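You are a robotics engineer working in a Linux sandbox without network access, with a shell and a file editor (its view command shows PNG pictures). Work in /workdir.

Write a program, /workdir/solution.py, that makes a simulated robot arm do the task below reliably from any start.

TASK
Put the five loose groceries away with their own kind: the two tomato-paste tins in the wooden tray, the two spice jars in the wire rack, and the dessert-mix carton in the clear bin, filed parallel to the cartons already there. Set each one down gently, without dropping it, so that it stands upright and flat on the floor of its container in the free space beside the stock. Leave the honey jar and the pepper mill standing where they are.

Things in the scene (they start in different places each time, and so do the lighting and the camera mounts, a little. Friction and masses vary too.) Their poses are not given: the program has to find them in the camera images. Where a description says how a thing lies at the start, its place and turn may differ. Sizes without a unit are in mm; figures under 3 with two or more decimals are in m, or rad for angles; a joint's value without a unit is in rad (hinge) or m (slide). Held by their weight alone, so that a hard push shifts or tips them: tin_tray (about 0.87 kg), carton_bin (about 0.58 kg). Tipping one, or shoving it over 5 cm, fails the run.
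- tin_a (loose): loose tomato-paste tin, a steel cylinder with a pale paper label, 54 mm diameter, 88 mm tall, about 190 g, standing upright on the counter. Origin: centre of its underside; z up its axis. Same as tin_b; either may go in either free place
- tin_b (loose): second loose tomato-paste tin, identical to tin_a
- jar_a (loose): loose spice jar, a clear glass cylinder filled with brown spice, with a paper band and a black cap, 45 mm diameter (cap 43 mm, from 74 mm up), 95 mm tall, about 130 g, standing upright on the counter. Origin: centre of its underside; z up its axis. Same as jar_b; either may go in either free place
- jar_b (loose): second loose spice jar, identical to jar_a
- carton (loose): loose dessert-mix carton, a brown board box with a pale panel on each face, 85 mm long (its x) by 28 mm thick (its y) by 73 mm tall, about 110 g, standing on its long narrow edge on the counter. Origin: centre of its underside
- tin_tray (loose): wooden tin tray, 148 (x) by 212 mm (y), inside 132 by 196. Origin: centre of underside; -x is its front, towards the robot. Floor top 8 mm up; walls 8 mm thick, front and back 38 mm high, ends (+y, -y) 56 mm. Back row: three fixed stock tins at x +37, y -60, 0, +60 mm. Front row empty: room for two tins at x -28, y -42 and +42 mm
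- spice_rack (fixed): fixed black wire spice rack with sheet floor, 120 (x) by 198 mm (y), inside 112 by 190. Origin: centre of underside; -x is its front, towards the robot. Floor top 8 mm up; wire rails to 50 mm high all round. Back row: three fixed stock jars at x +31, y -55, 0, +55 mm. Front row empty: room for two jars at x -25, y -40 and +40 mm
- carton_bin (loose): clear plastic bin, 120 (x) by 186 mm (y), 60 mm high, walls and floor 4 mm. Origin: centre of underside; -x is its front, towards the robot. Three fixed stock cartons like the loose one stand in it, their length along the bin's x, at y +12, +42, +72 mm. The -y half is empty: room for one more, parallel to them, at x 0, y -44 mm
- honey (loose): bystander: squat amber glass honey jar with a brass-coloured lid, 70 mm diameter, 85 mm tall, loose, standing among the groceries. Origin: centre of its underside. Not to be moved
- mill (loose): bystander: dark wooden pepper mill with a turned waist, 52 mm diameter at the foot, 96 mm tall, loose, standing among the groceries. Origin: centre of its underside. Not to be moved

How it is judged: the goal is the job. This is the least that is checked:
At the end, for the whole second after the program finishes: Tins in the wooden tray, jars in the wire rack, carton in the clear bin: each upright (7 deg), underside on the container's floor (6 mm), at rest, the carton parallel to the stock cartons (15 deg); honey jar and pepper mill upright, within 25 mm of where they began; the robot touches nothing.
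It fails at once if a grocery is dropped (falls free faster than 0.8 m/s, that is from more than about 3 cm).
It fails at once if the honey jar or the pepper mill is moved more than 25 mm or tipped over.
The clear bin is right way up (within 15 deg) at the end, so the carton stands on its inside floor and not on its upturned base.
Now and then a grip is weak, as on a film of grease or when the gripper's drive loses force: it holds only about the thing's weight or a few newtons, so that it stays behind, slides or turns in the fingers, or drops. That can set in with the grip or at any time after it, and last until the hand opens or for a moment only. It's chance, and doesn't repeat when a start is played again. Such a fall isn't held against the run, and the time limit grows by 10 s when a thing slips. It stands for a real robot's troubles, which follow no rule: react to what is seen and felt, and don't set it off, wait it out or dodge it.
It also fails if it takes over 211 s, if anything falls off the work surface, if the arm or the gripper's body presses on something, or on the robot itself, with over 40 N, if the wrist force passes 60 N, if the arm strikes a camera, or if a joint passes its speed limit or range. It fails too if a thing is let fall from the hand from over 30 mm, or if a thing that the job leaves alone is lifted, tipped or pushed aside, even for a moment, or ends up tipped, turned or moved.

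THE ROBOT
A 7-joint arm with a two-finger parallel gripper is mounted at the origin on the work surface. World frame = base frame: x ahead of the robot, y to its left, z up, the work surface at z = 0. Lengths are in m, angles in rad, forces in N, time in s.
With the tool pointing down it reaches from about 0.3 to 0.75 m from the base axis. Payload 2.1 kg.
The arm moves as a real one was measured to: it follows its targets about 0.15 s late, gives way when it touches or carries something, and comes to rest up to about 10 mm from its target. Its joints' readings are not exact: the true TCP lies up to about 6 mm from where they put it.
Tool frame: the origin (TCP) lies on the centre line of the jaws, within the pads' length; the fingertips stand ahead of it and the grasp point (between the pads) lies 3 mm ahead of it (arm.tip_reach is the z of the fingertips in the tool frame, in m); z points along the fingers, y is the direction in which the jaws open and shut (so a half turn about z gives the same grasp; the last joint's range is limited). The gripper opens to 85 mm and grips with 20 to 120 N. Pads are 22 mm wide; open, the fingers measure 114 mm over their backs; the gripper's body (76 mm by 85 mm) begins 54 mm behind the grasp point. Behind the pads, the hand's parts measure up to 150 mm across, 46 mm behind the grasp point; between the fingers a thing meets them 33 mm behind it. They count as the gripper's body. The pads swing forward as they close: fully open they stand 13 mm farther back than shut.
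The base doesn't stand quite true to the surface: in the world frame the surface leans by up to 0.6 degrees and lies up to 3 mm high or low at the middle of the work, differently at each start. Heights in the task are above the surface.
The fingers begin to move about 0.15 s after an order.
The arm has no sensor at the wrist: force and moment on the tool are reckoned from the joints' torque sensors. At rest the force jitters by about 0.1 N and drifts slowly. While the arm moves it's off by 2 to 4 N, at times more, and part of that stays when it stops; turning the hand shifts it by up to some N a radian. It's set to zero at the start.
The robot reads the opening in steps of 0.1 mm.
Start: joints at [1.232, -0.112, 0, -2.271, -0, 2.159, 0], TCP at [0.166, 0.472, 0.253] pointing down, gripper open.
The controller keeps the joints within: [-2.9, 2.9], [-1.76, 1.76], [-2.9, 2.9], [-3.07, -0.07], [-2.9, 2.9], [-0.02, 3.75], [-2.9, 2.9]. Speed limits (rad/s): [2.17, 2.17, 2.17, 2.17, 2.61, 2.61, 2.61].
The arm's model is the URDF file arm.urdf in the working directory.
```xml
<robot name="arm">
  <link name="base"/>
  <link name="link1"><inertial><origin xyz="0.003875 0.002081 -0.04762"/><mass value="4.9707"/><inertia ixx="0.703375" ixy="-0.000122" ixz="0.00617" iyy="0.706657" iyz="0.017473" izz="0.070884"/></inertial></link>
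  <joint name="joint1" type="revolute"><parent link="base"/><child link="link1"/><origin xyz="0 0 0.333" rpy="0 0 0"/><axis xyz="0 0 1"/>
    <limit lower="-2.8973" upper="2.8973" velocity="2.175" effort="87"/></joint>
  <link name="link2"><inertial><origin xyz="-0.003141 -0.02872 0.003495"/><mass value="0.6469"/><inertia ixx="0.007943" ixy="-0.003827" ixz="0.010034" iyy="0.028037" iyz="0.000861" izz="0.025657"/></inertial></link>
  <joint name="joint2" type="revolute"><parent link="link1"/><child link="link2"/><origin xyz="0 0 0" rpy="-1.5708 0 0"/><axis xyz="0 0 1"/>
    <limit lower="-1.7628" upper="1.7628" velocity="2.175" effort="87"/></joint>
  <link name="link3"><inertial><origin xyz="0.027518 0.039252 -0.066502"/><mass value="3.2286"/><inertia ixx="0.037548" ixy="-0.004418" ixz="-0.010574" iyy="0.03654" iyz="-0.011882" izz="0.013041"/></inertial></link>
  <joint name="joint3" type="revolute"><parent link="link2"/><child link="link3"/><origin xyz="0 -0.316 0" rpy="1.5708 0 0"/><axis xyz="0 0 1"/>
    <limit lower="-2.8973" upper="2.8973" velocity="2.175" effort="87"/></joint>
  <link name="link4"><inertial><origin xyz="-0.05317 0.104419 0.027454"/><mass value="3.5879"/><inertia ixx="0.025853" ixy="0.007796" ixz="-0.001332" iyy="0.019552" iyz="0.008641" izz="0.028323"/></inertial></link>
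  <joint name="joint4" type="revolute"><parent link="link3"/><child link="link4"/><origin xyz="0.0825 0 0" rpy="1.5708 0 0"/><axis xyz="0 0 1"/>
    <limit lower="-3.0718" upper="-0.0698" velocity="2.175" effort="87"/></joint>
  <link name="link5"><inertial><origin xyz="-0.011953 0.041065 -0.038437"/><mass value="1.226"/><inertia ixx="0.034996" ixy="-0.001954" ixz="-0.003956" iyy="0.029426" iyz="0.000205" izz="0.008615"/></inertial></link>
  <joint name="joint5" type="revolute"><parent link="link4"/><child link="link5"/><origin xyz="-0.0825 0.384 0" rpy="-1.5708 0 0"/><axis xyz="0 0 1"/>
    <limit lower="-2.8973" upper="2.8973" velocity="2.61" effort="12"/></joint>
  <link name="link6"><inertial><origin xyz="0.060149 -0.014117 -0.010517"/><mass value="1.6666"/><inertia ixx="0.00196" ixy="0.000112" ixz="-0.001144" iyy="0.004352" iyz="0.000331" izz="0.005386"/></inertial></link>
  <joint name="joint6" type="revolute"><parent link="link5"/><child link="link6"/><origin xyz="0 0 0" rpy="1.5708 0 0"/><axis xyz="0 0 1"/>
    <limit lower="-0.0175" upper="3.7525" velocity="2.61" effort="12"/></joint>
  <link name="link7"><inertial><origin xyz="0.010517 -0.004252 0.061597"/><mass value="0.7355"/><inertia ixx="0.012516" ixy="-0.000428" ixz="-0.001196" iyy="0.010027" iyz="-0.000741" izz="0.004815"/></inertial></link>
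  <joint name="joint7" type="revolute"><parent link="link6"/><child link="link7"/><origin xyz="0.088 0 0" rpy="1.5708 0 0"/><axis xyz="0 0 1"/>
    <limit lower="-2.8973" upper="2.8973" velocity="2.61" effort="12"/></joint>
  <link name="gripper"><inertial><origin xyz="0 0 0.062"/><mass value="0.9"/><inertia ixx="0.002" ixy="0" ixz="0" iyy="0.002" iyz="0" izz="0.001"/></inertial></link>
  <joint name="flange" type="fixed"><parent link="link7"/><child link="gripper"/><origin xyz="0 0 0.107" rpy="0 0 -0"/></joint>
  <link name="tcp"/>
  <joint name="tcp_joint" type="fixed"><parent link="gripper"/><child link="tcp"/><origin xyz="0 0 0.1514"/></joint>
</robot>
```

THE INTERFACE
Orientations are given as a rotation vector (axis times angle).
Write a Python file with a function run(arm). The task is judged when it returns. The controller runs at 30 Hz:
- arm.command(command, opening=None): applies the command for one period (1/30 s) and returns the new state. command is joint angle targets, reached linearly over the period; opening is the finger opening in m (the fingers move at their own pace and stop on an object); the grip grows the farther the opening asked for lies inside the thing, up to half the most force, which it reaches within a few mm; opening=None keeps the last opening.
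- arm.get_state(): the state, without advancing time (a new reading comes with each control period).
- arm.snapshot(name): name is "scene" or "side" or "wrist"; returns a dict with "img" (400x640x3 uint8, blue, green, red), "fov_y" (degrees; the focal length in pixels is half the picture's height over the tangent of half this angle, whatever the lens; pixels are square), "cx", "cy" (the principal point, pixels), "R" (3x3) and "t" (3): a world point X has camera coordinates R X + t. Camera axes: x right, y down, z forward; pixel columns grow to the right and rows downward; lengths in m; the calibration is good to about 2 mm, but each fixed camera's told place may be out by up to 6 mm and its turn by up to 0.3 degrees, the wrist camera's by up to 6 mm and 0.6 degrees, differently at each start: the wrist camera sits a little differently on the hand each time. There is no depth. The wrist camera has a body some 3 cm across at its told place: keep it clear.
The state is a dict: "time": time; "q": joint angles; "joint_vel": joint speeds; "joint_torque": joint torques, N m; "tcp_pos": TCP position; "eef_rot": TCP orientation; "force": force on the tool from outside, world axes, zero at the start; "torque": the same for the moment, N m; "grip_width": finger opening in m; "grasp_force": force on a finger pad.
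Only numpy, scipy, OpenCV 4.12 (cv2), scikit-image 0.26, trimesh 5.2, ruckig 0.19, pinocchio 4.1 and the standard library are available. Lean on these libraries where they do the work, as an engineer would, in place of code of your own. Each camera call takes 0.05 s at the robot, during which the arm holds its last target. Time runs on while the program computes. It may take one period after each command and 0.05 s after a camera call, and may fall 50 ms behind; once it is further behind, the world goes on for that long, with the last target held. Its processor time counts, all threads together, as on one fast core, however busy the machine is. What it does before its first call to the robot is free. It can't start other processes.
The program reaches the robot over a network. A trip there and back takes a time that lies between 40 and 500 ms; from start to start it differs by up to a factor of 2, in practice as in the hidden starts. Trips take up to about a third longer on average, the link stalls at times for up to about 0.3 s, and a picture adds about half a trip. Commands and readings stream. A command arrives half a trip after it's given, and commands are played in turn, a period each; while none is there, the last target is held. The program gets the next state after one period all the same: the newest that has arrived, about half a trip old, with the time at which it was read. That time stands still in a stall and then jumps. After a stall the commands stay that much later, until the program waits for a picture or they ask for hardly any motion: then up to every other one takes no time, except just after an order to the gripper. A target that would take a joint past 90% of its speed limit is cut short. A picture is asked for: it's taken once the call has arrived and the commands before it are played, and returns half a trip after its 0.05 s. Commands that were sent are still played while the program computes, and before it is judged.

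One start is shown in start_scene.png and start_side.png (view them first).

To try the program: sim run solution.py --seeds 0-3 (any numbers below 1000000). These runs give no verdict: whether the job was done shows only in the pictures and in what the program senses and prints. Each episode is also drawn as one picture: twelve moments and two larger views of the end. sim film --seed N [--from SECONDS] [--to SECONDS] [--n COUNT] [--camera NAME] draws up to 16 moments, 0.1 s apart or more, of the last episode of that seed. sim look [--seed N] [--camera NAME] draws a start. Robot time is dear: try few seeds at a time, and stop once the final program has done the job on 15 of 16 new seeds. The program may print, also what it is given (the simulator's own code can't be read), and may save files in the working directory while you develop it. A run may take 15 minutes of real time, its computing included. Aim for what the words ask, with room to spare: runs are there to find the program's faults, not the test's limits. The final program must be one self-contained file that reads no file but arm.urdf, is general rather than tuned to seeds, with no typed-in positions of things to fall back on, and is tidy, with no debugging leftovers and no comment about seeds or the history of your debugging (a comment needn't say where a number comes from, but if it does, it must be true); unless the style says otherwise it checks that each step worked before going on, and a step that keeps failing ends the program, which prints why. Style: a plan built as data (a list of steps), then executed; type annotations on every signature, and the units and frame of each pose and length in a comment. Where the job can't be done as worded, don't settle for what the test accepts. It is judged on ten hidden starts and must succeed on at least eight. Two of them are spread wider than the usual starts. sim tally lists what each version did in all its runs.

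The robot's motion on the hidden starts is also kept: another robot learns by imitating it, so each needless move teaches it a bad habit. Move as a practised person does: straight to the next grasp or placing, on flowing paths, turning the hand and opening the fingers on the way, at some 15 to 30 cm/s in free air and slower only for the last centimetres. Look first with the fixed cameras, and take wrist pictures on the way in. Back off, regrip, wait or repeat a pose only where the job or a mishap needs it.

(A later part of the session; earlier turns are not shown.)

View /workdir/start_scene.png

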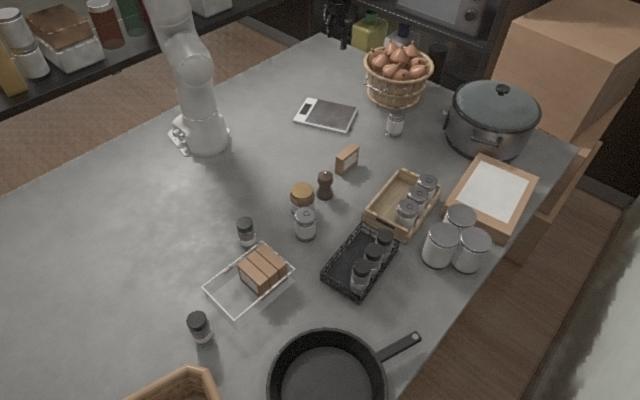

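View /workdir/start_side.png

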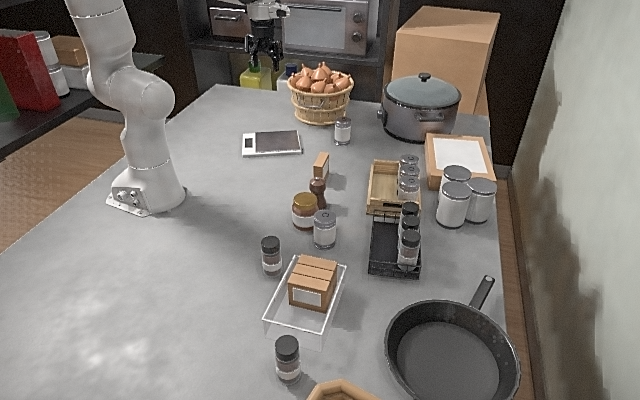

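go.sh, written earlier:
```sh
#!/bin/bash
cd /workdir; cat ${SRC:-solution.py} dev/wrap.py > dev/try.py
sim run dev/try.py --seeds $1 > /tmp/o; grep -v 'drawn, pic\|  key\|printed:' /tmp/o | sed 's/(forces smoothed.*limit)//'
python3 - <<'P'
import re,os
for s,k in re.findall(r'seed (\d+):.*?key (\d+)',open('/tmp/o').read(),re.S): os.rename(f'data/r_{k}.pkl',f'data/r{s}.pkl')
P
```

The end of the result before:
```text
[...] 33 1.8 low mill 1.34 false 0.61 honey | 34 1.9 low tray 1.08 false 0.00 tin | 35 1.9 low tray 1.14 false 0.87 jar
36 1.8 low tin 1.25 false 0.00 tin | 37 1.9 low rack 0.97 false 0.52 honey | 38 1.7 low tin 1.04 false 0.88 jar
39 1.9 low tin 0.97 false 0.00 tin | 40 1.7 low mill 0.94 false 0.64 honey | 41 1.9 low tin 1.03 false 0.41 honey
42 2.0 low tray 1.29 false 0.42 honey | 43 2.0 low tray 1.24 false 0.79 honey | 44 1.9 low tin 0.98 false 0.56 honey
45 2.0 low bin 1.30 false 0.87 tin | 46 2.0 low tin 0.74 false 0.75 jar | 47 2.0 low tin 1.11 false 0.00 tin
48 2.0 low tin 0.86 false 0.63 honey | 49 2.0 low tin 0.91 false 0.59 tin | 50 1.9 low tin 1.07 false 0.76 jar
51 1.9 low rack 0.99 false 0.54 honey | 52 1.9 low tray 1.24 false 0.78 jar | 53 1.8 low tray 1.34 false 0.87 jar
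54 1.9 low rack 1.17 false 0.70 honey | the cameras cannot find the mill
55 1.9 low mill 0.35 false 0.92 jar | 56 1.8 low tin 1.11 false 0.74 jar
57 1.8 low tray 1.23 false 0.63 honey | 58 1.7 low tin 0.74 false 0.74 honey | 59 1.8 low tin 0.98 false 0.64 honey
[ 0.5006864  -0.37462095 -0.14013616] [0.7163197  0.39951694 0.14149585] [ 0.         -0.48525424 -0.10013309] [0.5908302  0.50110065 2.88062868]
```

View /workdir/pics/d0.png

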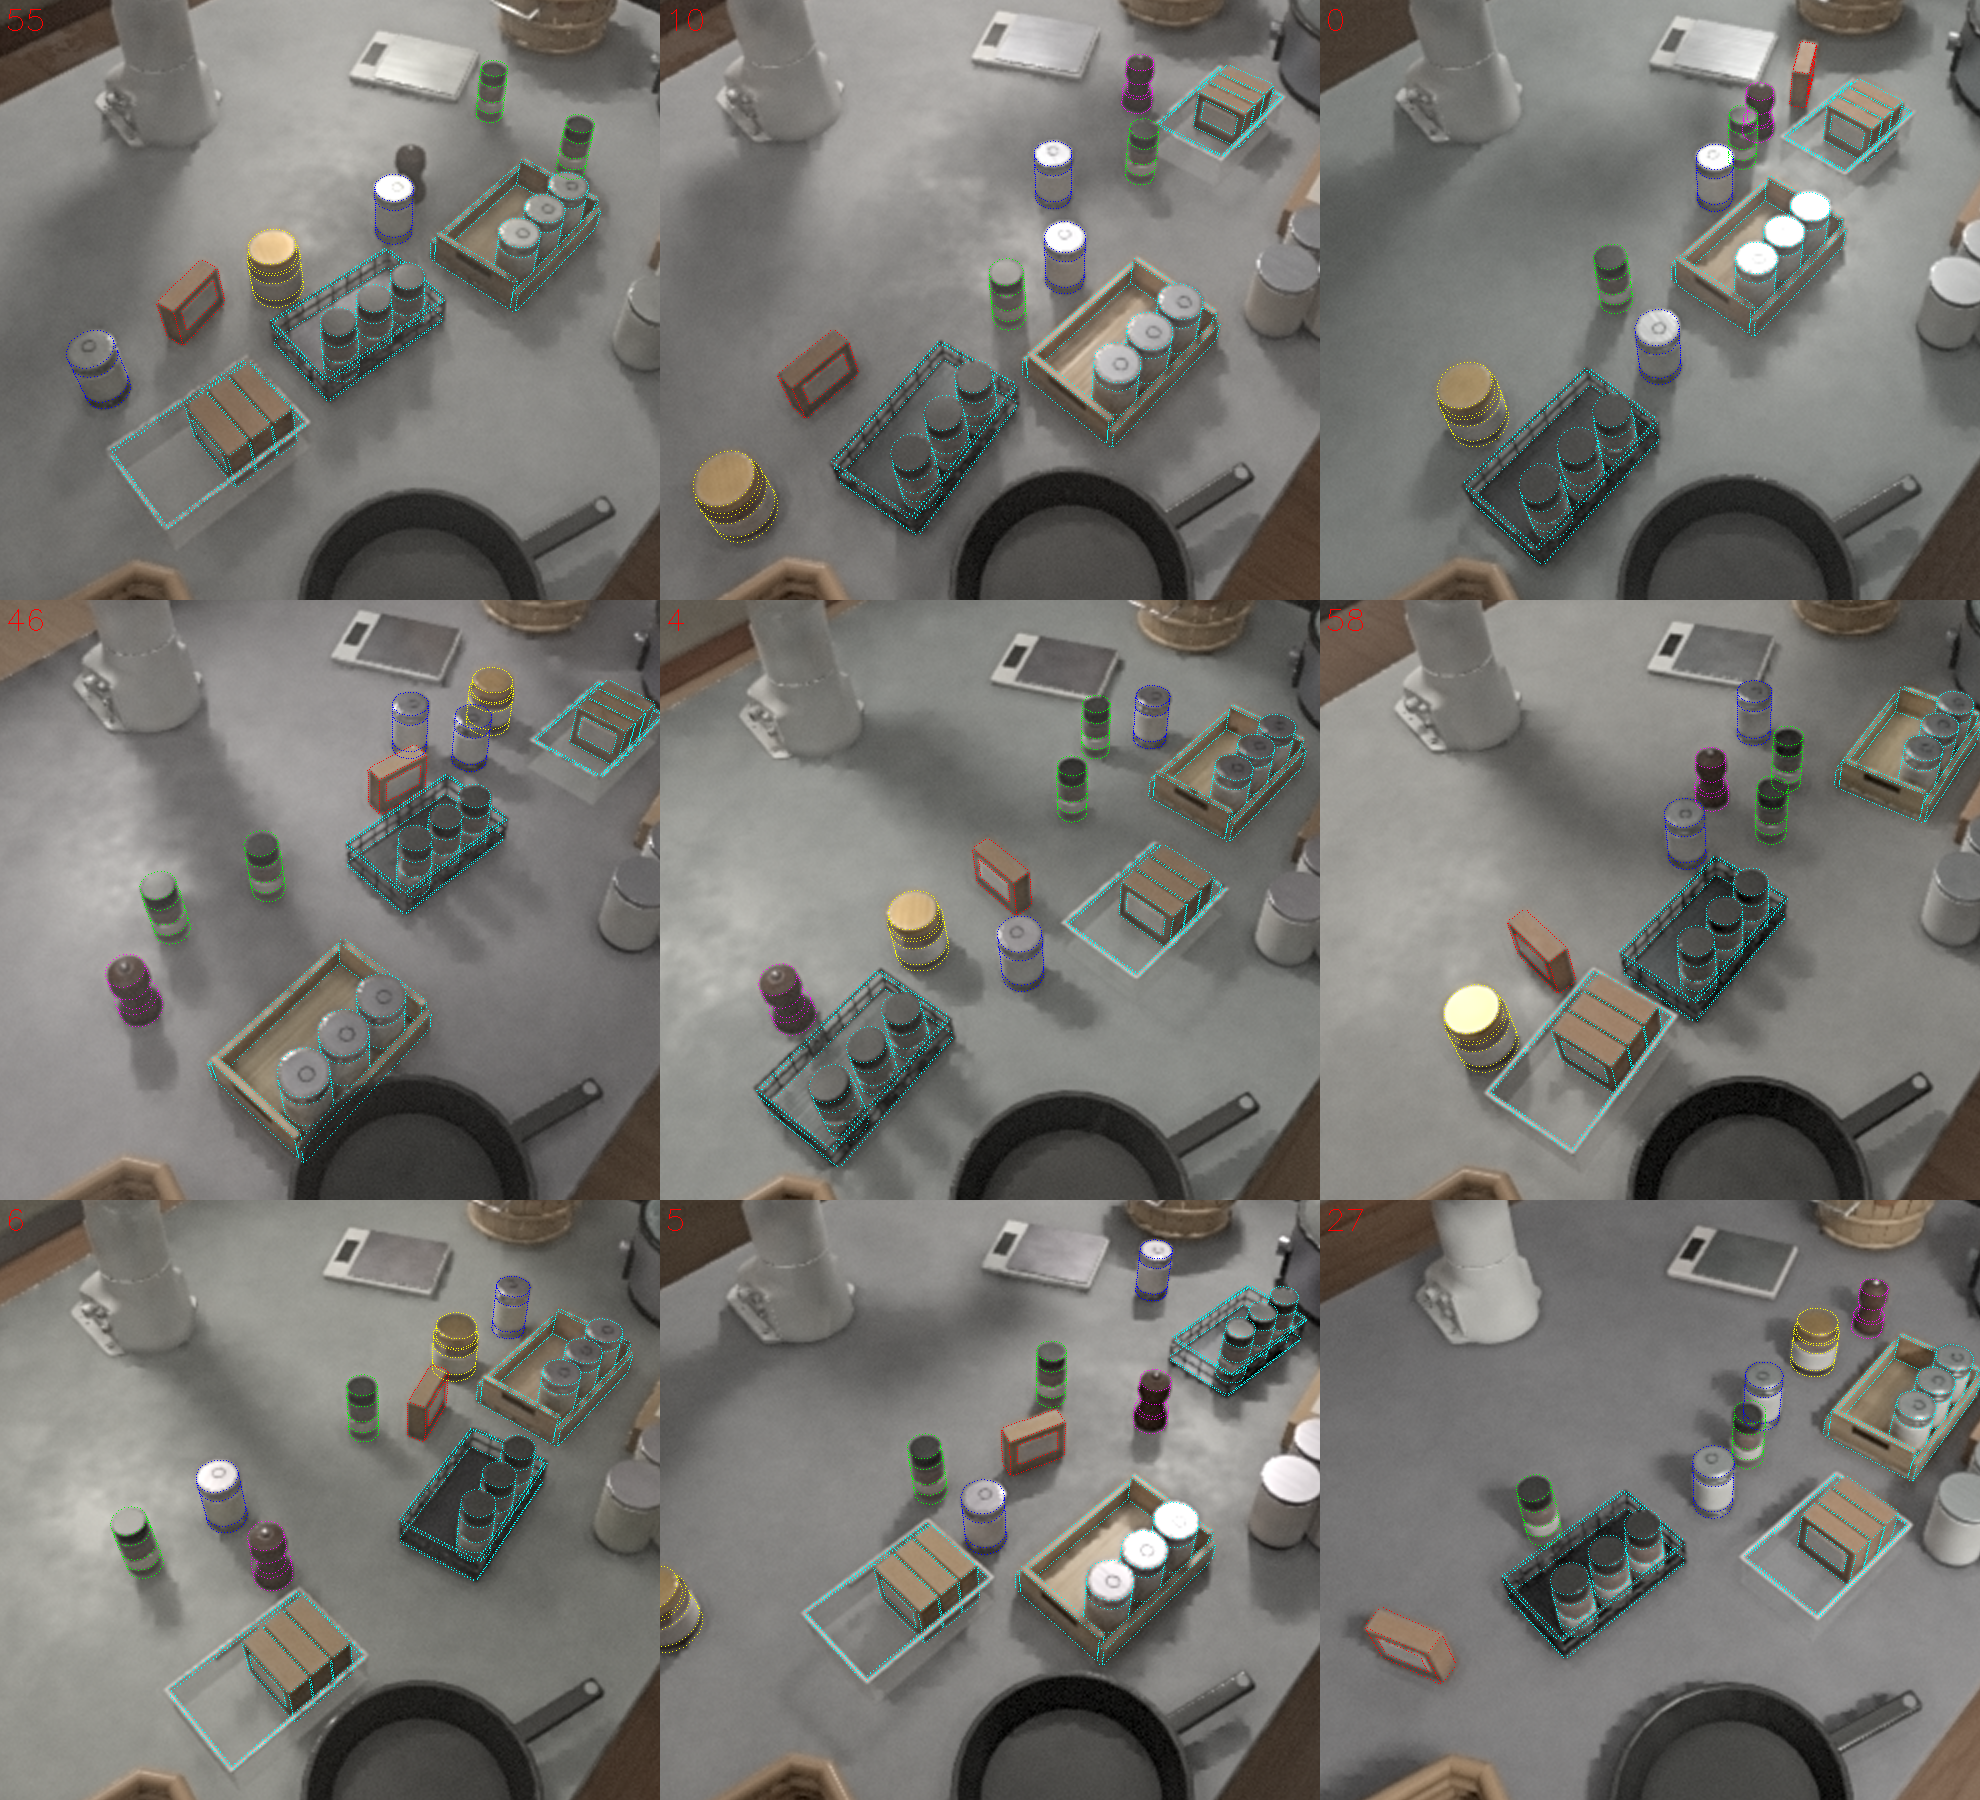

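```bash
cd /workdir; python3 - <<'E'
def edit(f,*pairs):
    s=open(f).read()
    for a,b in pairs:
        assert a in s,a
        s=s.replace(a,b)
    open(f,'w').write(s)
edit('dev/p1.py',('((-0.68, 0.17, 0.08), (0.36, 0.09, 0.045))','((-0.72, 0.13, 0.06), (0.33, 0.10, 0.045))'))
edit('dev/p2.py',('''kind: str, posture: str = "upright") -> list[Sighting]:
        """The few places within the arm's reach where the views look most like a kind of thing."""''','''kind: str, posture: str = "upright", inside: bool = False) -> list[Sighting]:
        """The few places within reach, also inside containers if asked, that look most like a kind of thing."""'''),
('(np.hypot(x, y) < 0.82)\n','(np.hypot(x, y) < 0.8) & (inside | (spots[..., 2] == 0))\n'),
(''' if not self.floor(sighting.place * [1, 1, 0])]''',']'),
('self.search(views, thing.kind, posture)]','self.search(views, thing.kind, posture, True)]'))
edit('dev/det.py',("score,k) for k","score,k+str(x.place[:2].round(2))) for k"),("[:3] if","[:5] if"))
E
OMP_NUM_THREADS=1 python3 dev/det.py 60 | tr '|' '\n' | awk '$5<0.9 || $7>0.8 || NF<7'
cat > dev/p3.py <<'E'


# ---------------------------------------------------------------- moving the arm
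# A stance is the TCP's x, y, z (m, world), its yaw and its pitch about the jaws' axis (rad, 0 is down).

PERIOD = 1 / 30     # s
CRUISE = 0.28       # m/s in free air
TURN_RATE = 1.3     # rad/s of the hand's yaw
JOINT_RATE = 1.6    # rad/s at most for any joint
ECHO = 1.0          # s within which the readings show what a command did


def stance_pose(stance: Sequence[float]) -> Array:
    """The TCP's pose in a stance."""
    return planar(*stance[:4]) @ turned([0, stance[4], 0]) @ turned([np.pi, 0, 0])


def pose_stance(pose: Array) -> Array:
    """The stance nearest to a TCP pose."""
    return np.r_[pose[:3, 3], np.arctan2(pose[0, 1], -pose[1, 1]), np.arcsin(-pose[2, 0])]


def raised(stance: Array, height: float) -> Array:
    """The stance moved up by height in m."""
    return stance + [0, 0, height, 0, 0]


def above(stance: Array, z: float) -> Array:
    """The stance moved up to at least world z in m."""
    return raised(stance, max(z - stance[2], 0))


def arch(start: Array, end: Array) -> list[Array]:
    """Stances along a low arc between two stances."""
    rise = max(min(0.025, 0.15 * np.linalg.norm((end - start)[:2])) - 0.25 * abs(end[2] - start[2]), 0)  # m
    return [raised(start + (end - start) * (1 - np.cos(a)) / 2, rise * np.sin(a)) for a in np.linspace(0, np.pi, 17)]


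def flowing(corners: Sequence[Array], arrival: float = 0.12, creep: float = 0.0) -> Array:
    """One stance per period along a rounded polyline that slows to arrival (m/s) for its last creep m."""
    stances = np.vstack([np.linspace(a, b, 12) for a, b in itertools.pairwise(corners)])
    legs = np.diff(stances, axis=0)
    lengths = np.linalg.norm(legs[:, :3], axis=1)
    remaining = lengths.sum() - np.cumsum(lengths) + lengths / 2
    speeds = np.clip(arrival + 3.0 * (remaining - creep), arrival, CRUISE)
    times = np.r_[0, np.cumsum(np.maximum(lengths / speeds, np.abs(legs[:, 3:]).sum(1) / TURN_RATE) + 1e-9)]
    window = np.hanning(12)[1:-1]
    ticks = np.arange(2 - len(window), np.ceil(times[-1] / PERIOD) + len(window)) * PERIOD
    return np.transpose([np.convolve(np.interp(ticks, times, column), window / window.sum(), "valid")
                         for column in stances.T])


class Driver:
    """Streams stances, as the joint readings tell them, making up for friction, inertia and sag."""
    JOINT_STIFFNESS = np.diag([40.0, 30, 50, 25, 35, 25, 10])      # N m/rad
    FLANGE_STIFFNESS = np.diag([400.0, 400, 400, 15, 15, 15])      # N/m and N m/rad
    FRICTION = np.array([0.72, 0.92, 0, 0.46, 0, 0.85, 0.36])      # N m
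    SAG = 1.2                                                      # N, the hand's unbalanced weight

    def __init__(self, arm: Any, kinematics: Kinematics) -> None:
        self.arm, self.kinematics = arm, kinematics
        self.state = arm.get_state()
        self.q = np.array(self.state["q"])  # rad, as last wanted
        self.stance = pose_stance(kinematics.pose(self.q))
        self.opening = 0.085          # m, as last ordered
        self.load = 0.0               # N carried
        self.pace = np.zeros(7)       # rad per period
        self.sliding = np.zeros(7)    # the way each joint last moved, -1 to 1
        self.push = np.zeros(7)       # rad added to the targets

    def _command(self, q: Array) -> None:
        """Ask for joint angles (rad) for one period."""
        pace = q - self.q
        self.sliding = np.clip(self.sliding + pace / 0.001, -1, 1)
        jacobian = self.kinematics.jacobian(q, "gripper")
        stiffness = self.JOINT_STIFFNESS + jacobian.T @ self.FLANGE_STIFFNESS @ jacobian
        torque = (self.FRICTION * self.sliding + jacobian[2] * (self.SAG + self.load)
                  + 0.6 * self.kinematics.inertia(q) @ np.clip((pace - self.pace) / PERIOD ** 2, -4, 4))
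        self.push += 0.25 * (np.linalg.solve(stiffness, torque) - self.push)
        self.q, self.pace = q, pace
        self.state = self.arm.command(q + self.push, self.opening)

    def step(self, stance: Array) -> None:
        """Go to a nearby stance in one period, or in more if a joint would be too fast."""
        q = self.kinematics.solve(stance_pose(stance), self.q)
        if not self.kinematics.allows(q, stance_pose(stance), 0.04):
            raise Mishap("the way leads out of the arm's reach")
        for target in np.linspace(self.q, q, 2 + int(np.abs(q - self.q).max() / (JOINT_RATE * PERIOD)))[1:]:
            self._command(target)
        self.stance = stance

    def follow(self, path: Array, stop: Callable[[], bool]) -> bool:
        """Run along a path of stances, braking as soon as stop() holds; says whether it got to the end."""
        for index, stance in enumerate(path):
            self.step(stance)
            if stop():
                pace = stance - path[max(index - 1, 0)]
                for share in np.linspace(1, 0, 2 + int(np.abs(self.pace).max() / 0.005))[1:-1]:
                    self.step(self.stance + share * pace)
                return False
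        return True

    def wait(self, done: Callable[[], bool], limit: float) -> bool:
        """Hold still until done() holds, for at most limit s; says whether it did."""
        return done() or not self.follow(np.tile(self.stance, (round(limit / PERIOD), 1)), done)

    def can_reach(self, stances: Sequence[Array]) -> bool:
        """Whether the joints can pass smoothly from the present stance through the given ones."""
        q = self.q
        for a, b in itertools.pairwise([self.stance, *stances]):
            for pose in map(stance_pose, np.linspace(a, b, 9)[1:]):
                q, before = self.kinematics.solve(pose, q), q
                if not self.kinematics.allows(q, pose, 0.08) or np.abs(q - before).max() > 0.7:
                    return False
        return True


# ---------------------------------------------------------------- the plan and its steps

class Grocery(NamedTuple):
    container: str
    slots: tuple[tuple[float, float], ...]  # x, y (m) of the free places, container frame
    weight: float                           # N
    depth: float                            # m of the grasp point below its top


GROCERIES = {
    "tin": Grocery("tray", ((-0.028, -0.042), (-0.028, 0.042)), 1.9, 0.021),
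    "jar": Grocery("rack", ((-0.024, -0.040), (-0.024, 0.040)), 1.3, 0.021),
    "carton": Grocery("bin", ((0.0, -0.045),), 1.1, 0.014),
}
KINDS = (*CONTAINERS, *BYSTANDERS, "carton", "jar", "jar", "tin", "tin")
GRASP_POINT = 0.003   # m ahead of the TCP, tool z
OVERHEAD = 0.125      # m, world z of a carried thing's underside: above all groceries and stock
HOVER = 0.16          # m, world z of the TCP at which the empty hand clears them too
FIRM = 20.0           # N on a pad in a sound grip
BUMP = 14.0           # N of change in the wrist force that means a collision
TRIES = 4             # mishaps with one grocery after which the program ends


class Step(NamedTuple):
    action: str        # name of a method of Job
    thing: Thing
    slot: int | None   # the free place it is bound for; None to right it on the counter


class Grasp(NamedTuple):
    stance: Array      # in the level frame under the thing's centre
    opening: float     # m
    clearance: float   # m between the hand and other things


class Job:
    """Plans the steps from what the cameras see, and carries them out."""

    def __init__(self, arm: Any) -> None:
        self.arm, self.kinematics = arm, Kinematics()
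        self.scene = Scene(self.kinematics, [Thing(kind) for kind in KINDS])
        self.groceries = [thing for thing in self.scene.things if thing.kind in GROCERIES]
        self.driver = Driver(arm, self.kinematics)
        self.lookout = self.driver.stance  # out of the fixed cameras' way
        self.held: Thing | None = None
        self.grip = np.eye(4)              # pose of the held thing, tool frame
        self.spot = np.zeros(3)            # x, y (m) and yaw (rad), world, at which it is to be righted
        shot = arm.snapshot("wrist")
        self.mount = np.linalg.inv(camera_pose(shot)) @ self.kinematics.pose(self.driver.q)  # TCP, camera frame
        self.scene.measure_pads(View("wrist", shot, self.driver.q))

    # ---- seeing and feeling

    def fixed_views(self) -> list[View]:
        return [View(name, self.arm.snapshot(name), self.driver.q) for name in ("scene", "side")]

    def hand_in(self, view: View) -> Body:
        """The hand as it appears in a wrist view."""
        shape = hand_shape(round(self.driver.state["grip_width"] + 0.002, 3))
        return self.scene.apparent(view, shape, self.scene.hand(view.q))

    def look(self) -> View:
        """Take a wrist picture and learn from everything in it."""
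        shot = self.arm.snapshot("wrist")
        self.driver.state = self.arm.get_state()
        view = View("wrist", shot, self.kinematics.solve(camera_pose(shot) @ self.mount, self.driver.q))
        screens = [self.hand_in(view)]
        if self.held:
            screens.append(self.scene.apparent(view, self.held.shape, self.scene.hand(view.q) @ self.grip))
        for thing in self.scene.observe(view, screens):
            thing.sighted = True
        return view

    def check_grip(self, view: View) -> None:
        """See whether the held thing has slid or turned in the fingers, and allow for it if so."""
        self.check_held()
        shape, screens = self.held.shape, [self.hand_in(view)]
        hand = screens[0][1]

        def best_fit(tilt: float, slides: Array) -> tuple[float, Array]:
            """Score and grip for a tilt (rad) about the jaws' axis at the best of some slides (m, tool frame)."""
            grip = turned([0, tilt, 0]) @ self.grip
            points, normals = view.outline(shape, hand @ grip, screens)
            scores = view.edge_score(points, normals, slides @ hand[:3, :3].T)
            return scores.max(), planar(*slides[scores.argmax()]) @ grip

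        plane = np.eye(3)[[0, 2]]
        usual, _ = best_fit(0.0, lattice(0.004, 0.001, plane))
        if usual > 0.55:
            return
        slides = lattice(0.018, 0.0015, plane) + 0.012 * UP
        score, grip = max((best_fit(tilt, slides) for tilt in np.radians(range(-32, 33, 4))), key=lambda fit: fit[0])
        if score > usual + 0.1:
            print(f"The {self.held.kind} has shifted in the fingers; allowing for it.")
            self.grip = grip

    def emptied(self) -> bool:
        """Whether the fingers have closed past the thing that they held."""
        return self.held is not None and self.driver.state["grip_width"] < self.held.width - 0.007

    def check_held(self) -> None:
        if self.emptied():
            thing, self.held, self.driver.load = self.held, None, 0.0
            self.scene.put(thing, self.scene.place(thing), 0.007)
            raise Mishap("it slipped out of the fingers")

    def true_hand(self) -> Array:
        """World pose of the TCP at the latest readings."""
        return self.scene.hand(np.array(self.driver.state["q"]))

    # ---- where to go

    def stance_for(self, pose: Array) -> Array:
        """The stance to command so that the TCP truly comes to a world pose."""
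        q = self.kinematics.solve(pose, self.kinematics.guess(pose))
        return pose_stance(self.kinematics.pose(q - self.scene.mean[Scene.JOINTS]))

    def slot_place(self, kind: str, slot: int) -> Array:
        """x, y (m) and yaw (rad), world, of a free place for a kind of grocery."""
        container = next(thing for thing in self.scene.things if thing.kind == GROCERIES[kind].container)
        point = apply(self.scene.pose(container), np.r_[GROCERIES[kind].slots[slot], 0])
        return np.r_[point[:2], self.scene.place(container)[2]]

    def goal(self, step: Step) -> Array:
        """The stance in which the held thing just stands at its destination."""
        kind = step.thing.kind
        if step.slot is None:
            pose = self.scene.ground(self.spot) @ resting(kind, RIGHTED[step.thing.posture][0])
        else:
            pose = self.scene.ground(self.slot_place(kind, step.slot), CONTAINERS[GROCERIES[kind].container])
        return self.stance_for(pose @ np.linalg.inv(self.grip))

    def under(self, thing: Thing) -> Array:
        """World pose of the level frame under a thing's centre."""
        return self.scene.ground(self.scene.place(thing), thing.floor)

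    def room(self, thing: Thing, pose: Array, opening: float) -> float:
        """Clearance (m) from all but one thing as the hand, at an opening in m, comes down to a world pose."""
        points = apply(pose, np.vstack([hand_shape(round(opening, 3)).points[::2], WRIST.points[::3]]))
        return self.scene.clearance(np.vstack([points, points + 0.025 * UP]), thing)

    def choose_grasp(self, thing: Thing) -> Grasp:
        """A reachable grasp that keeps clear of the neighbours and needs little turning of the hand."""
        length, width, height = extent(thing.kind, thing.posture)
        yaw, wanted = self.scene.place(thing)[2], self.slot_place(thing.kind, 0)[2]
        if thing.posture == "upright":
            point = (0.0, 0.0, height - GROCERIES[thing.kind].depth)  # m, level frame
            turns = wanted - yaw + np.radians(range(-90, 91, 15)) if thing.shape.round.all() else (0, np.pi)
            angles = [(turn, 0.0) for turn in turns]
        else:  # leaning over the end that is to come up
            point = (length / 2 - 0.018, 0.0, max(height - 0.021, 0.022))
            angles = [(turn, np.radians(lean) * np.cos(turn)) for turn in (0, np.pi) for lean in (45, 35, 55, 25)]
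        options = []
        for (turn, pitch), spare in itertools.product(angles, (0.026, 0.016)):
            effort = np.arccos(np.cos(yaw + turn - wanted)) + 4 * abs(abs(pitch) - np.pi / 4) + 100 * (0.026 - spare)
            options.append((effort, turn, pitch, min(width + spare, 0.085)))
        best, least = None, np.inf
        for effort, turn, pitch, opening in sorted(options):
            if effort >= least:
                break
            local = stance_pose([*point, turn, pitch]) @ planar(z=-GRASP_POINT)
            pose = self.under(thing) @ local
            clearance = self.room(thing, pose, opening)
            cost = effort + 300 * max(0.012 - clearance, 0)
            if cost < least and self.driver.can_reach([pose_stance(pose)]):
                best, least = Grasp(pose_stance(local), opening, clearance), cost
        if best is None:
            raise GiveUp(f"the {thing.kind} is out of reach")
        return best

    def choose_spot(self, thing: Thing) -> Array:
        """x, y (m) and yaw (rad), world, of open counter on which the held thing can be righted."""
        place, options = self.scene.place(thing), []
        posture, extra_yaw = RIGHTED[thing.posture]
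        local = resting(thing.kind, posture) @ np.linalg.inv(self.grip)
        row = [self.scene.place(other)[1] for other in self.scene.things if other.kind in CONTAINERS]
        for x, y in itertools.product(np.arange(0.36, 0.6, 0.03), np.arange(min(row), max(row), 0.03)):  # m, world
            column = np.array([[x, y, z] for z in (0.01, 0.035, 0.06)])
            if not self.scene.floor(column).any() and self.scene.clearance(column, thing, 0.07) >= 0.07:
                options += [(np.hypot(x - place[0], y - place[1]) + 0.1 * abs(turn), x, y, place[2] + extra_yaw + turn)
                            for turn in np.radians(range(-180, 180, 30))]
        for _, *spot in sorted(options):
            pose = self.scene.ground(np.array(spot)) @ local
            if self.room(thing, pose, thing.width + 0.012) > 0.01 and self.driver.can_reach(
                    [raised(pose_stance(pose), OVERHEAD), pose_stance(pose)]):
                return np.array(spot)
        raise GiveUp(f"there is no room to stand the {thing.kind} up")

    def plan(self) -> list[Step]:
        """The remaining steps, in the order that makes the way shortest."""
        fetch, deliver = ("inspect", "grasp"), ("carry", "lower", "release")
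        todo = [thing for thing in self.groceries if thing.slot is None]
        for thing in todo:
            if thing.posture != "upright" and self.held in (None, thing):
                return [Step(action, thing, None) for action in (deliver if self.held else fetch + deliver)]
        taken = [(thing.kind, thing.slot) for thing in self.groceries]
        free = {(kind, slot): self.slot_place(kind, slot)[:2] for kind, grocery in GROCERIES.items()
                for slot in range(len(grocery.slots)) if (kind, slot) not in taken}
        hemmed_in = [t for t in todo if t is not self.held and self.choose_grasp(t).clearance < 0.008]

        def cost(errands: list[tuple[Thing, int]]) -> float:
            """Length (m) of a route, with a penalty for taking hemmed-in things before their neighbours."""
            stops = [stop for t, slot in errands for stop in (self.scene.place(t)[:2], free[t.kind, slot])]
            early = sum(errands[i][0] in hemmed_in and np.linalg.norm(stops[2 * i] - stops[2 * j]) < 0.13
                        for i, j in itertools.combinations(range(len(errands)), 2))
            return early + np.linalg.norm(np.diff([self.driver.stance[:2], *stops], axis=0), axis=1).sum()

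        routes = [[(thing, slot) for thing, (_, slot) in zip(order, places)]
                  for order in itertools.permutations(todo) if not self.held or order[0] is self.held
                  for places in itertools.permutations(free)
                  if all(thing.kind == kind for thing, (kind, _) in zip(order, places))]
        route = min(routes, key=cost)
        steps = [Step(action, thing, slot) for thing, slot in route
                 for action in (deliver if thing is self.held else fetch + deliver)]
        return [*steps, Step("withdraw", *route[-1])]

    # ---- the steps

    def travel(self, corners: Sequence[Array], arrival: float = 0.12, opening: float | None = None) -> None:
        """Move through stances to arrive at a speed in m/s, setting the opening (m) once clear of things."""
        driver = self.driver
        calm = np.array(driver.state["force"])

        def trouble() -> bool:
            if opening is not None and driver.stance[2] > HOVER - 0.01:
                driver.opening = opening
            force = np.array(driver.state["force"])
            return self.emptied() or min(np.linalg.norm(force - calm), np.linalg.norm(force)) > BUMP

        if not driver.follow(flowing([driver.stance, *corners], arrival), trouble):
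            self.check_held()
            self.give_way()
            raise Mishap("the hand bumped into something")

    def give_way(self) -> None:
        """Stop pressing: take the target back to where the hand is."""
        here = pose_stance(self.kinematics.pose(np.array(self.driver.state["q"])))
        self.driver.follow(flowing([self.driver.stance, here], CRUISE), lambda: False)

    def inspect(self, step: Step) -> None:
        """Look at the thing from above on the way in, unless an earlier wrist picture has shown it."""
        thing = step.thing
        if thing.sighted and thing.posture == "upright":
            return
        grasp = self.choose_grasp(thing)
        hover = above(self.stance_for(self.under(thing) @ stance_pose(grasp.stance * [0, 0, 1, 1, 0])), HOVER)
        self.travel(arch(above(self.driver.stance, HOVER), hover), opening=grasp.opening)
        thing.sighted = False
        view = self.look()
        if thing.posture != "upright":
            self.scene.tell_ends(view, thing, [self.hand_in(view)])
        if not thing.sighted:
            raise Lost("the wrist camera does not see it")

    def grasp(self, step: Step) -> None:
        """Go down round the thing, close, and check the grip's width and force."""
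        thing, driver = step.thing, self.driver
        grasp = self.choose_grasp(thing)
        if grasp.clearance < 0.001:
            raise GiveUp(f"there is no room for the fingers round the {thing.kind}")
        target = self.stance_for(self.under(thing) @ stance_pose(grasp.stance))
        if np.abs(target - driver.stance)[[0, 1, 3, 4]] @ [1, 1, 0.1, 0.1] < 0.025 and driver.opening == grasp.opening:
            way = [above(target, HOVER - 0.02)]
        else:
            way = arch(above(driver.stance, HOVER), above(target, HOVER))
        self.travel([*way, target], 0.05, grasp.opening)
        driver.opening = thing.width - 0.014
        firm = driver.wait(lambda: driver.state["grasp_force"] > FIRM, ECHO + 0.6)
        if not firm or abs(driver.state["grip_width"] - thing.width) > 0.005:
            driver.opening = grasp.opening
            driver.wait(lambda: driver.state["grip_width"] > grasp.opening - 0.004, ECHO + 0.6)
            self.scene.put(thing, self.scene.place(thing), 0.005)
            raise Mishap("the grip is not sound")
        # The pads have centred and squared the thing; how it sits along them is as measured.
        x, _, z, _, pitch = pose_stance(np.linalg.inv(self.under(thing) @ planar(yaw=grasp.stance[3])) @ self.true_hand())
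        turn = 0.0 if thing.posture == "upright" else grasp.stance[3]
        self.grip = np.linalg.inv(planar(yaw=turn) @ stance_pose([x, 0, z, 0, pitch])) @ resting(thing.kind, thing.posture)
        self.held, driver.load = thing, GROCERIES[thing.kind].weight
        self.scene.located.remove(thing)

    def carry(self, step: Step) -> None:
        """Take the thing to above its destination, and look at both."""
        if step.slot is None:
            self.spot = self.choose_spot(step.thing)
        lowest = apply(stance_pose(self.driver.stance) @ self.grip, step.thing.shape.corners)[:, 2].min()
        floor = 0.0 if step.slot is None else CONTAINERS[GROCERIES[step.thing.kind].container]
        self.travel(arch(raised(self.driver.stance, max(OVERHEAD - lowest, 0)), raised(self.goal(step), OVERHEAD - floor)))
        self.check_grip(self.look())

    def lower(self, step: Step) -> None:
        """Go down until the floor is felt, and check that it is at the floor's height."""
        driver, goal = self.driver, self.goal(step)
        forces, heights = [], {}  # N upwards; m, world z of the TCP by the time of the reading

        def landed() -> bool:
            force, z = driver.state["force"][2], driver.state["tcp_pos"][2]
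            forces.append(force)
            heights[driver.state["time"]] = z
            stalled = z < goal[2] + 0.04 and np.ptp(list(heights.values())[-3:]) < 0.0005
            return self.emptied() or force - np.median(forces[:35]) > (3.0 if stalled else 9.0)

        path = flowing([driver.stance, raised(goal, 0.105), goal, raised(goal, -0.012)], 0.025, 0.013)
        felt = not driver.follow(path, landed) or driver.wait(landed, ECHO)
        if self.emptied() and driver.state["tcp_pos"][2] < goal[2] + 0.06 and step.slot is not None:
            self.scene.put(step.thing, self.slot_place(step.thing.kind, step.slot), 0.007)
        self.check_held()
        if driver.state["tcp_pos"][2] > goal[2] + 0.012:
            self.give_way()
            self.check_grip(self.look())
            if driver.state["tcp_pos"][2] > self.goal(step)[2] + 0.012:
                raise Mishap("it met something above the floor")
        elif not felt and driver.state["tcp_pos"][2] > goal[2] - 0.002:
            raise Mishap("the floor was not felt")

    def release(self, step: Step) -> None:
        """Ease off the floor while opening the fingers just enough to leave."""
        thing, driver = step.thing, self.driver
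        centre = apply(self.true_hand() @ self.grip, thing.shape.centre)
        driver.opening, driver.load = min(thing.width + 0.012, 0.085), 0.0

        def opened() -> bool:
            return driver.state["grip_width"] > thing.width + 0.003

        eased = above(driver.stance, driver.state["tcp_pos"][2] - 0.002)
        for stance in np.linspace(driver.stance, eased, 10):
            driver.step(stance)
        if not driver.wait(opened, ECHO):
            raise GiveUp("the fingers do not open")
        if step.slot is None:
            thing.posture, yaw = RIGHTED[thing.posture][0], self.spot[2]
        else:
            thing.slot, yaw = step.slot, self.slot_place(thing.kind, step.slot)[2]
        self.held = None
        self.scene.put(thing, np.r_[centre[:2], yaw], 0.003)

    def withdraw(self, step: Step) -> None:
        """Lift the hand clear, and see that the last thing has stayed standing."""
        self.travel([above(self.driver.stance, HOVER + 0.02)])
        self.look()
        if not step.thing.sighted:
            raise Lost("it is not seen standing in its place")

    # ---- running the plan

    def find_again(self, thing: Thing) -> None:
        """Move out of the fixed cameras' way and search for a grocery."""
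        self.travel([above(self.driver.stance, self.lookout[2]), self.lookout], opening=0.085)
        thing.slot = None
        self.scene.locate_again(self.fixed_views(), thing)

    def note_if_stowed(self, thing: Thing) -> None:
        """Count a grocery as put away if it stands in a free place of its container."""
        if thing.posture != "upright" or not thing.floor:
            return
        taken = [other.slot for other in self.groceries if other.kind == thing.kind]
        for slot in set(range(len(GROCERIES[thing.kind].slots))).difference(taken):
            x, y, yaw = self.scene.place(thing) - self.slot_place(thing.kind, slot)
            if np.hypot(x, y) < 0.03 and (thing.shape.round.all() or abs(np.sin(yaw)) < 0.15):
                thing.slot = slot

    def execute(self) -> None:
        """Find everything, then work through the plan, planning anew after a mishap."""
        self.scene.locate_all(self.fixed_views())
        mishaps: Counter[Thing] = Counter()
        while any(thing.slot is None for thing in self.groceries):
            for step in self.plan():
                try:
                    getattr(self, step.action)(step)
                except Mishap as mishap:
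                    print(f"Step '{step.action}' failed for the {step.thing.kind}: {mishap}.")
                    mishaps[step.thing] += 1
                    if mishaps[step.thing] > TRIES:
                        raise GiveUp(f"'{step.action}' keeps failing for the {step.thing.kind}: {mishap}") from mishap
                    if isinstance(mishap, Lost):
                        self.find_again(step.thing)
                        self.note_if_stowed(step.thing)
                    break


def run(arm: Any) -> None:
    try:
        Job(arm).execute()
        print("All five groceries are put away.")
    except (GiveUp, Mishap) as reason:
        print(f"Stopping: {reason}.")
E
python3 - <<'E'
def edit(f,*pairs):
    s=open(f).read()
    for a,b in pairs:
        assert a in s,a
        s=s.replace(a,b)
    open(f,'w').write(s)
edit('dev/p1.py',('''(0.038, 0.043, -0.051)),
             ((-0.1, -0.042, -0.14), (-0.061, -0.003, -0.101)),
             ((-0.055, -0.055, -0.25), (0.055, 0.055, -0.15))]''','(0.038, 0.043, -0.051))]'),("their linkage, the body, camera and wrist;","their linkage and the gripper's body;"),
('''(0.0427, -0.0492)])
''','''(0.0427, -0.0492)])
# Boxes round the wrist camera and the wrist, tool frame.
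WRIST = Shape([Part((-0.1, -0.042, -0.14), (-0.061, -0.003, -0.101), "black"),
               Part((-0.055, -0.055, -0.25), (0.055, 0.055, -0.15), "black")])
'''))
edit('dev/p2.py',('''thing: Thing) -> float:
        """Least distance (m, at most 0.03) of world points from everything but the given thing."""
        least = 0.03''','''thing: Thing, limit: float = 0.02) -> float:
        """Least distance (m, up to limit) of world points from everything but the given thing."""
        least = limit'''),
('''    def solve(self''','''    def inertia(self, q: Array) -> Array:
        return pin.crba(self.model, self.data, q)

    def guess(self, pose: Array) -> Array:
        """Joint angles from which to solve for a pose."""
        bearing = np.arctan2(pose[1, 3], pose[0, 3])
        return np.array([bearing, 0.3, 0, -2.0, 0, 2.3, bearing - np.arctan2(pose[0, 1], -pose[1, 1])])

    def allows(self, q: Array, pose: Array, margin: float) -> bool:
        """Whether joint angles give the pose and keep a margin (rad) from their limits."""
        slack = np.minimum(q - self.model.lowerPositionLimit, self.model.upperPositionLimit - q)
        return slack.min() > margin and np.abs(self.pose(q) - pose).max() < 0.001

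    def solve(self'''))
E
cat dev/p[123].py > solution.py
cat > dev/ed.py <<'E'
def edit(*pairs,f='solution.py'):
    s=open(f).read()
    for a,b in pairs:
        assert s.count(a)==1,(s.count(a),a)
        s=s.replace(a,b)
    open(f,'w').write(s)
E
cat > dev/wrap.py <<'E'

_run=run
def run(arm):
    import pickle,traceback,os
    np.set_printoptions(precision=1,suppress=True,linewidth=170)
    log=[];pics=[];marks=[];_D=[None,'',0,0]
    fault=eval(open('dev/fault').read()) if os.path.exists('dev/fault') else None
    class A:
        tip_reach=arm.tip_reach
        def get_state(s): return arm.get_state()
        def command(s,q,o=None):
            if fault: o=fault(_D[0],_D[1],len(log)-_D[2],_D[3],o)
            st=arm.command(q,o);log.append((np.array(q),o,st,_D[0].driver.q.copy(),_D[1]));return st
        def snapshot(s,n):
            p=arm.snapshot(n);pics.append((n,len(log),p,arm.get_state()));return p
    for n in("inspect","grasp","carry","lower","release","withdraw","find_again"):
        def w(s,a,*r,f=getattr(Job,n),n=n):
            _D[:3]=s,n,len(log);_D[3]+=n=='carry';t=getattr(a,'thing',a)
            marks.append((n,len(log),len(pics),t.kind,s.scene.mean.copy(),[(o.kind,s.scene.pose(o),o is t) for o in s.scene.located],s.held and s.grip.copy()))
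            f(s,a,*r);st=s.driver.state
            if n=='grasp':print('%.0fs'%st['time'],t.kind,t.posture,'w%.1f'%(st['grip_width']*1e3),s.grip[:3,3]*1e3,end=' ')
            if n=='lower':print('down',(st['tcp_pos']-s.goal(a)[:3])*1e3,'F%.1f'%st['force'][2],'%.1fs'%((len(log)-_D[2])/30))
            if n=='find_again':print('found',t.posture,s.scene.place(t)*1e3,t.floor)
        setattr(Job,n,w)
    try:_run(A())
    except Exception: print(traceback.format_exc())
    finally:
        key=int(pics[0][2]['img'].sum());print('\nkey',key);pickle.dump(dict(log=log,pics=pics,marks=marks),open(f'data/r_{key}.pkl','wb'))
E
dev/go.sh 5-8
```

```text
0 2.1 low mill 0.87 false 0.75 jar[ 0.73 -0.32] 
 4 2.0 low rack 1.07 false 0.87 jar[ 0.73 -0.33] 
 5 1.9 low mill 0.81 false 0.71 tin[0.5  0.58]
18 1.8 low tray 1.32 false 0.83 jar[ 0.73 -0.32] 
27 1.7 low tin 0.73 false 0.58 jar[0.76 0.1 ] 
 31 1.6 low tin 1.04 false 0.83 jar[ 0.73 -0.34] 
 40 1.5 low mill 0.81 false 0.67 honey[0.38 0.55] 
 46 1.5 low tin 0.74 false 0.42 honey[0.33 0.6 ] 
48 1.6 low tin 0.86 false 0.63 honey[0.32 0.5 ] 
 55 1.5 low rack 0.99 false 0.86 jar[ 0.73 -0.32] 
 58 1.5 low tin 0.74 false 0.74 honey[0.34 0.6 ] 
seed 5: ran (45.3 s, 1.82 s of it while the program computed)
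  peaks : {'wrist_N': 10.32, 'joint_speed': 0.45}
    6s tin upright w53.0 [ 0.9 -0.  71.4] Step 'carry' failed for the tin: the hand bumped into something.
    down [-0.6 -1.3  0.4] F2.1 1.7s
    15s tin upright w52.7 [ 1.5 -0.  71.6] down [-0.4  0.7  0.9] F1.9 1.7s
    22s carton upright w27.1 [ 0. -0. 63.] down [-1.5 -0.6  0.9] F12.6 1.6s
    30s jar upright w42.7 [ 0.4 -0.  77.8] down [-1.5 -0.2  0.4] F7.8 1.7s
    38s jar upright w42.7 [ 0.1 -0.  78.1] down [-2.   0.5  1.3] F2.8 1.6s
    All five groceries are put away.
    
seed 6: ran (4.93 s, 1.97 s of it while the program computed)
  peaks : {'wrist_N': 0.04, 'joint_speed': 0.0}
    Stopping: the jar is out of reach.
    
seed 7: ran (50.47 s, 1.91 s of it while the program computed)
  peaks : {'wrist_N': 9.81, 'joint_speed': 0.47}
    7s tin upright w52.8 [ 0.3 -0.  71.2] down [-0.8 -0.7 -0.9] F1.0 1.7s
    14s carton upright w27.1 [ 0.5 -0.  63.9] down [-0.9 -2.5 -0.3] F12.1 1.6s
    21s jar upright w42.8 [ 0.5 -0.  78.3] Step 'carry' failed for the jar: it slipped out of the fingers.
    25s jar upright w42.7 [ 0.7 -0.  78.7] Step 'carry' failed for the jar: it slipped out of the fingers.
    28s jar upright w42.7 [ 1.  -0.  78.5] down [-0.9 -0.8 -2.2] F3.2 1.8s
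    36s tin upright w52.7 [ 1.2 -0.  71.6] down [-0.6  1.8  1.7] F8.3 1.5s
    43s jar upright w42.7 [ 0.2 -0.  78.3] down [-0.9 -1.7 -1.4] F2.9 1.7s
    All five groceries are put away.
    
seed 8: ran (4.12 s, 1.82 s of it while the program computed)
  peaks : {'wrist_N': 0.03, 'joint_speed': 0.0}
    Stopping: the jar is out of reach.
    
4 run
```

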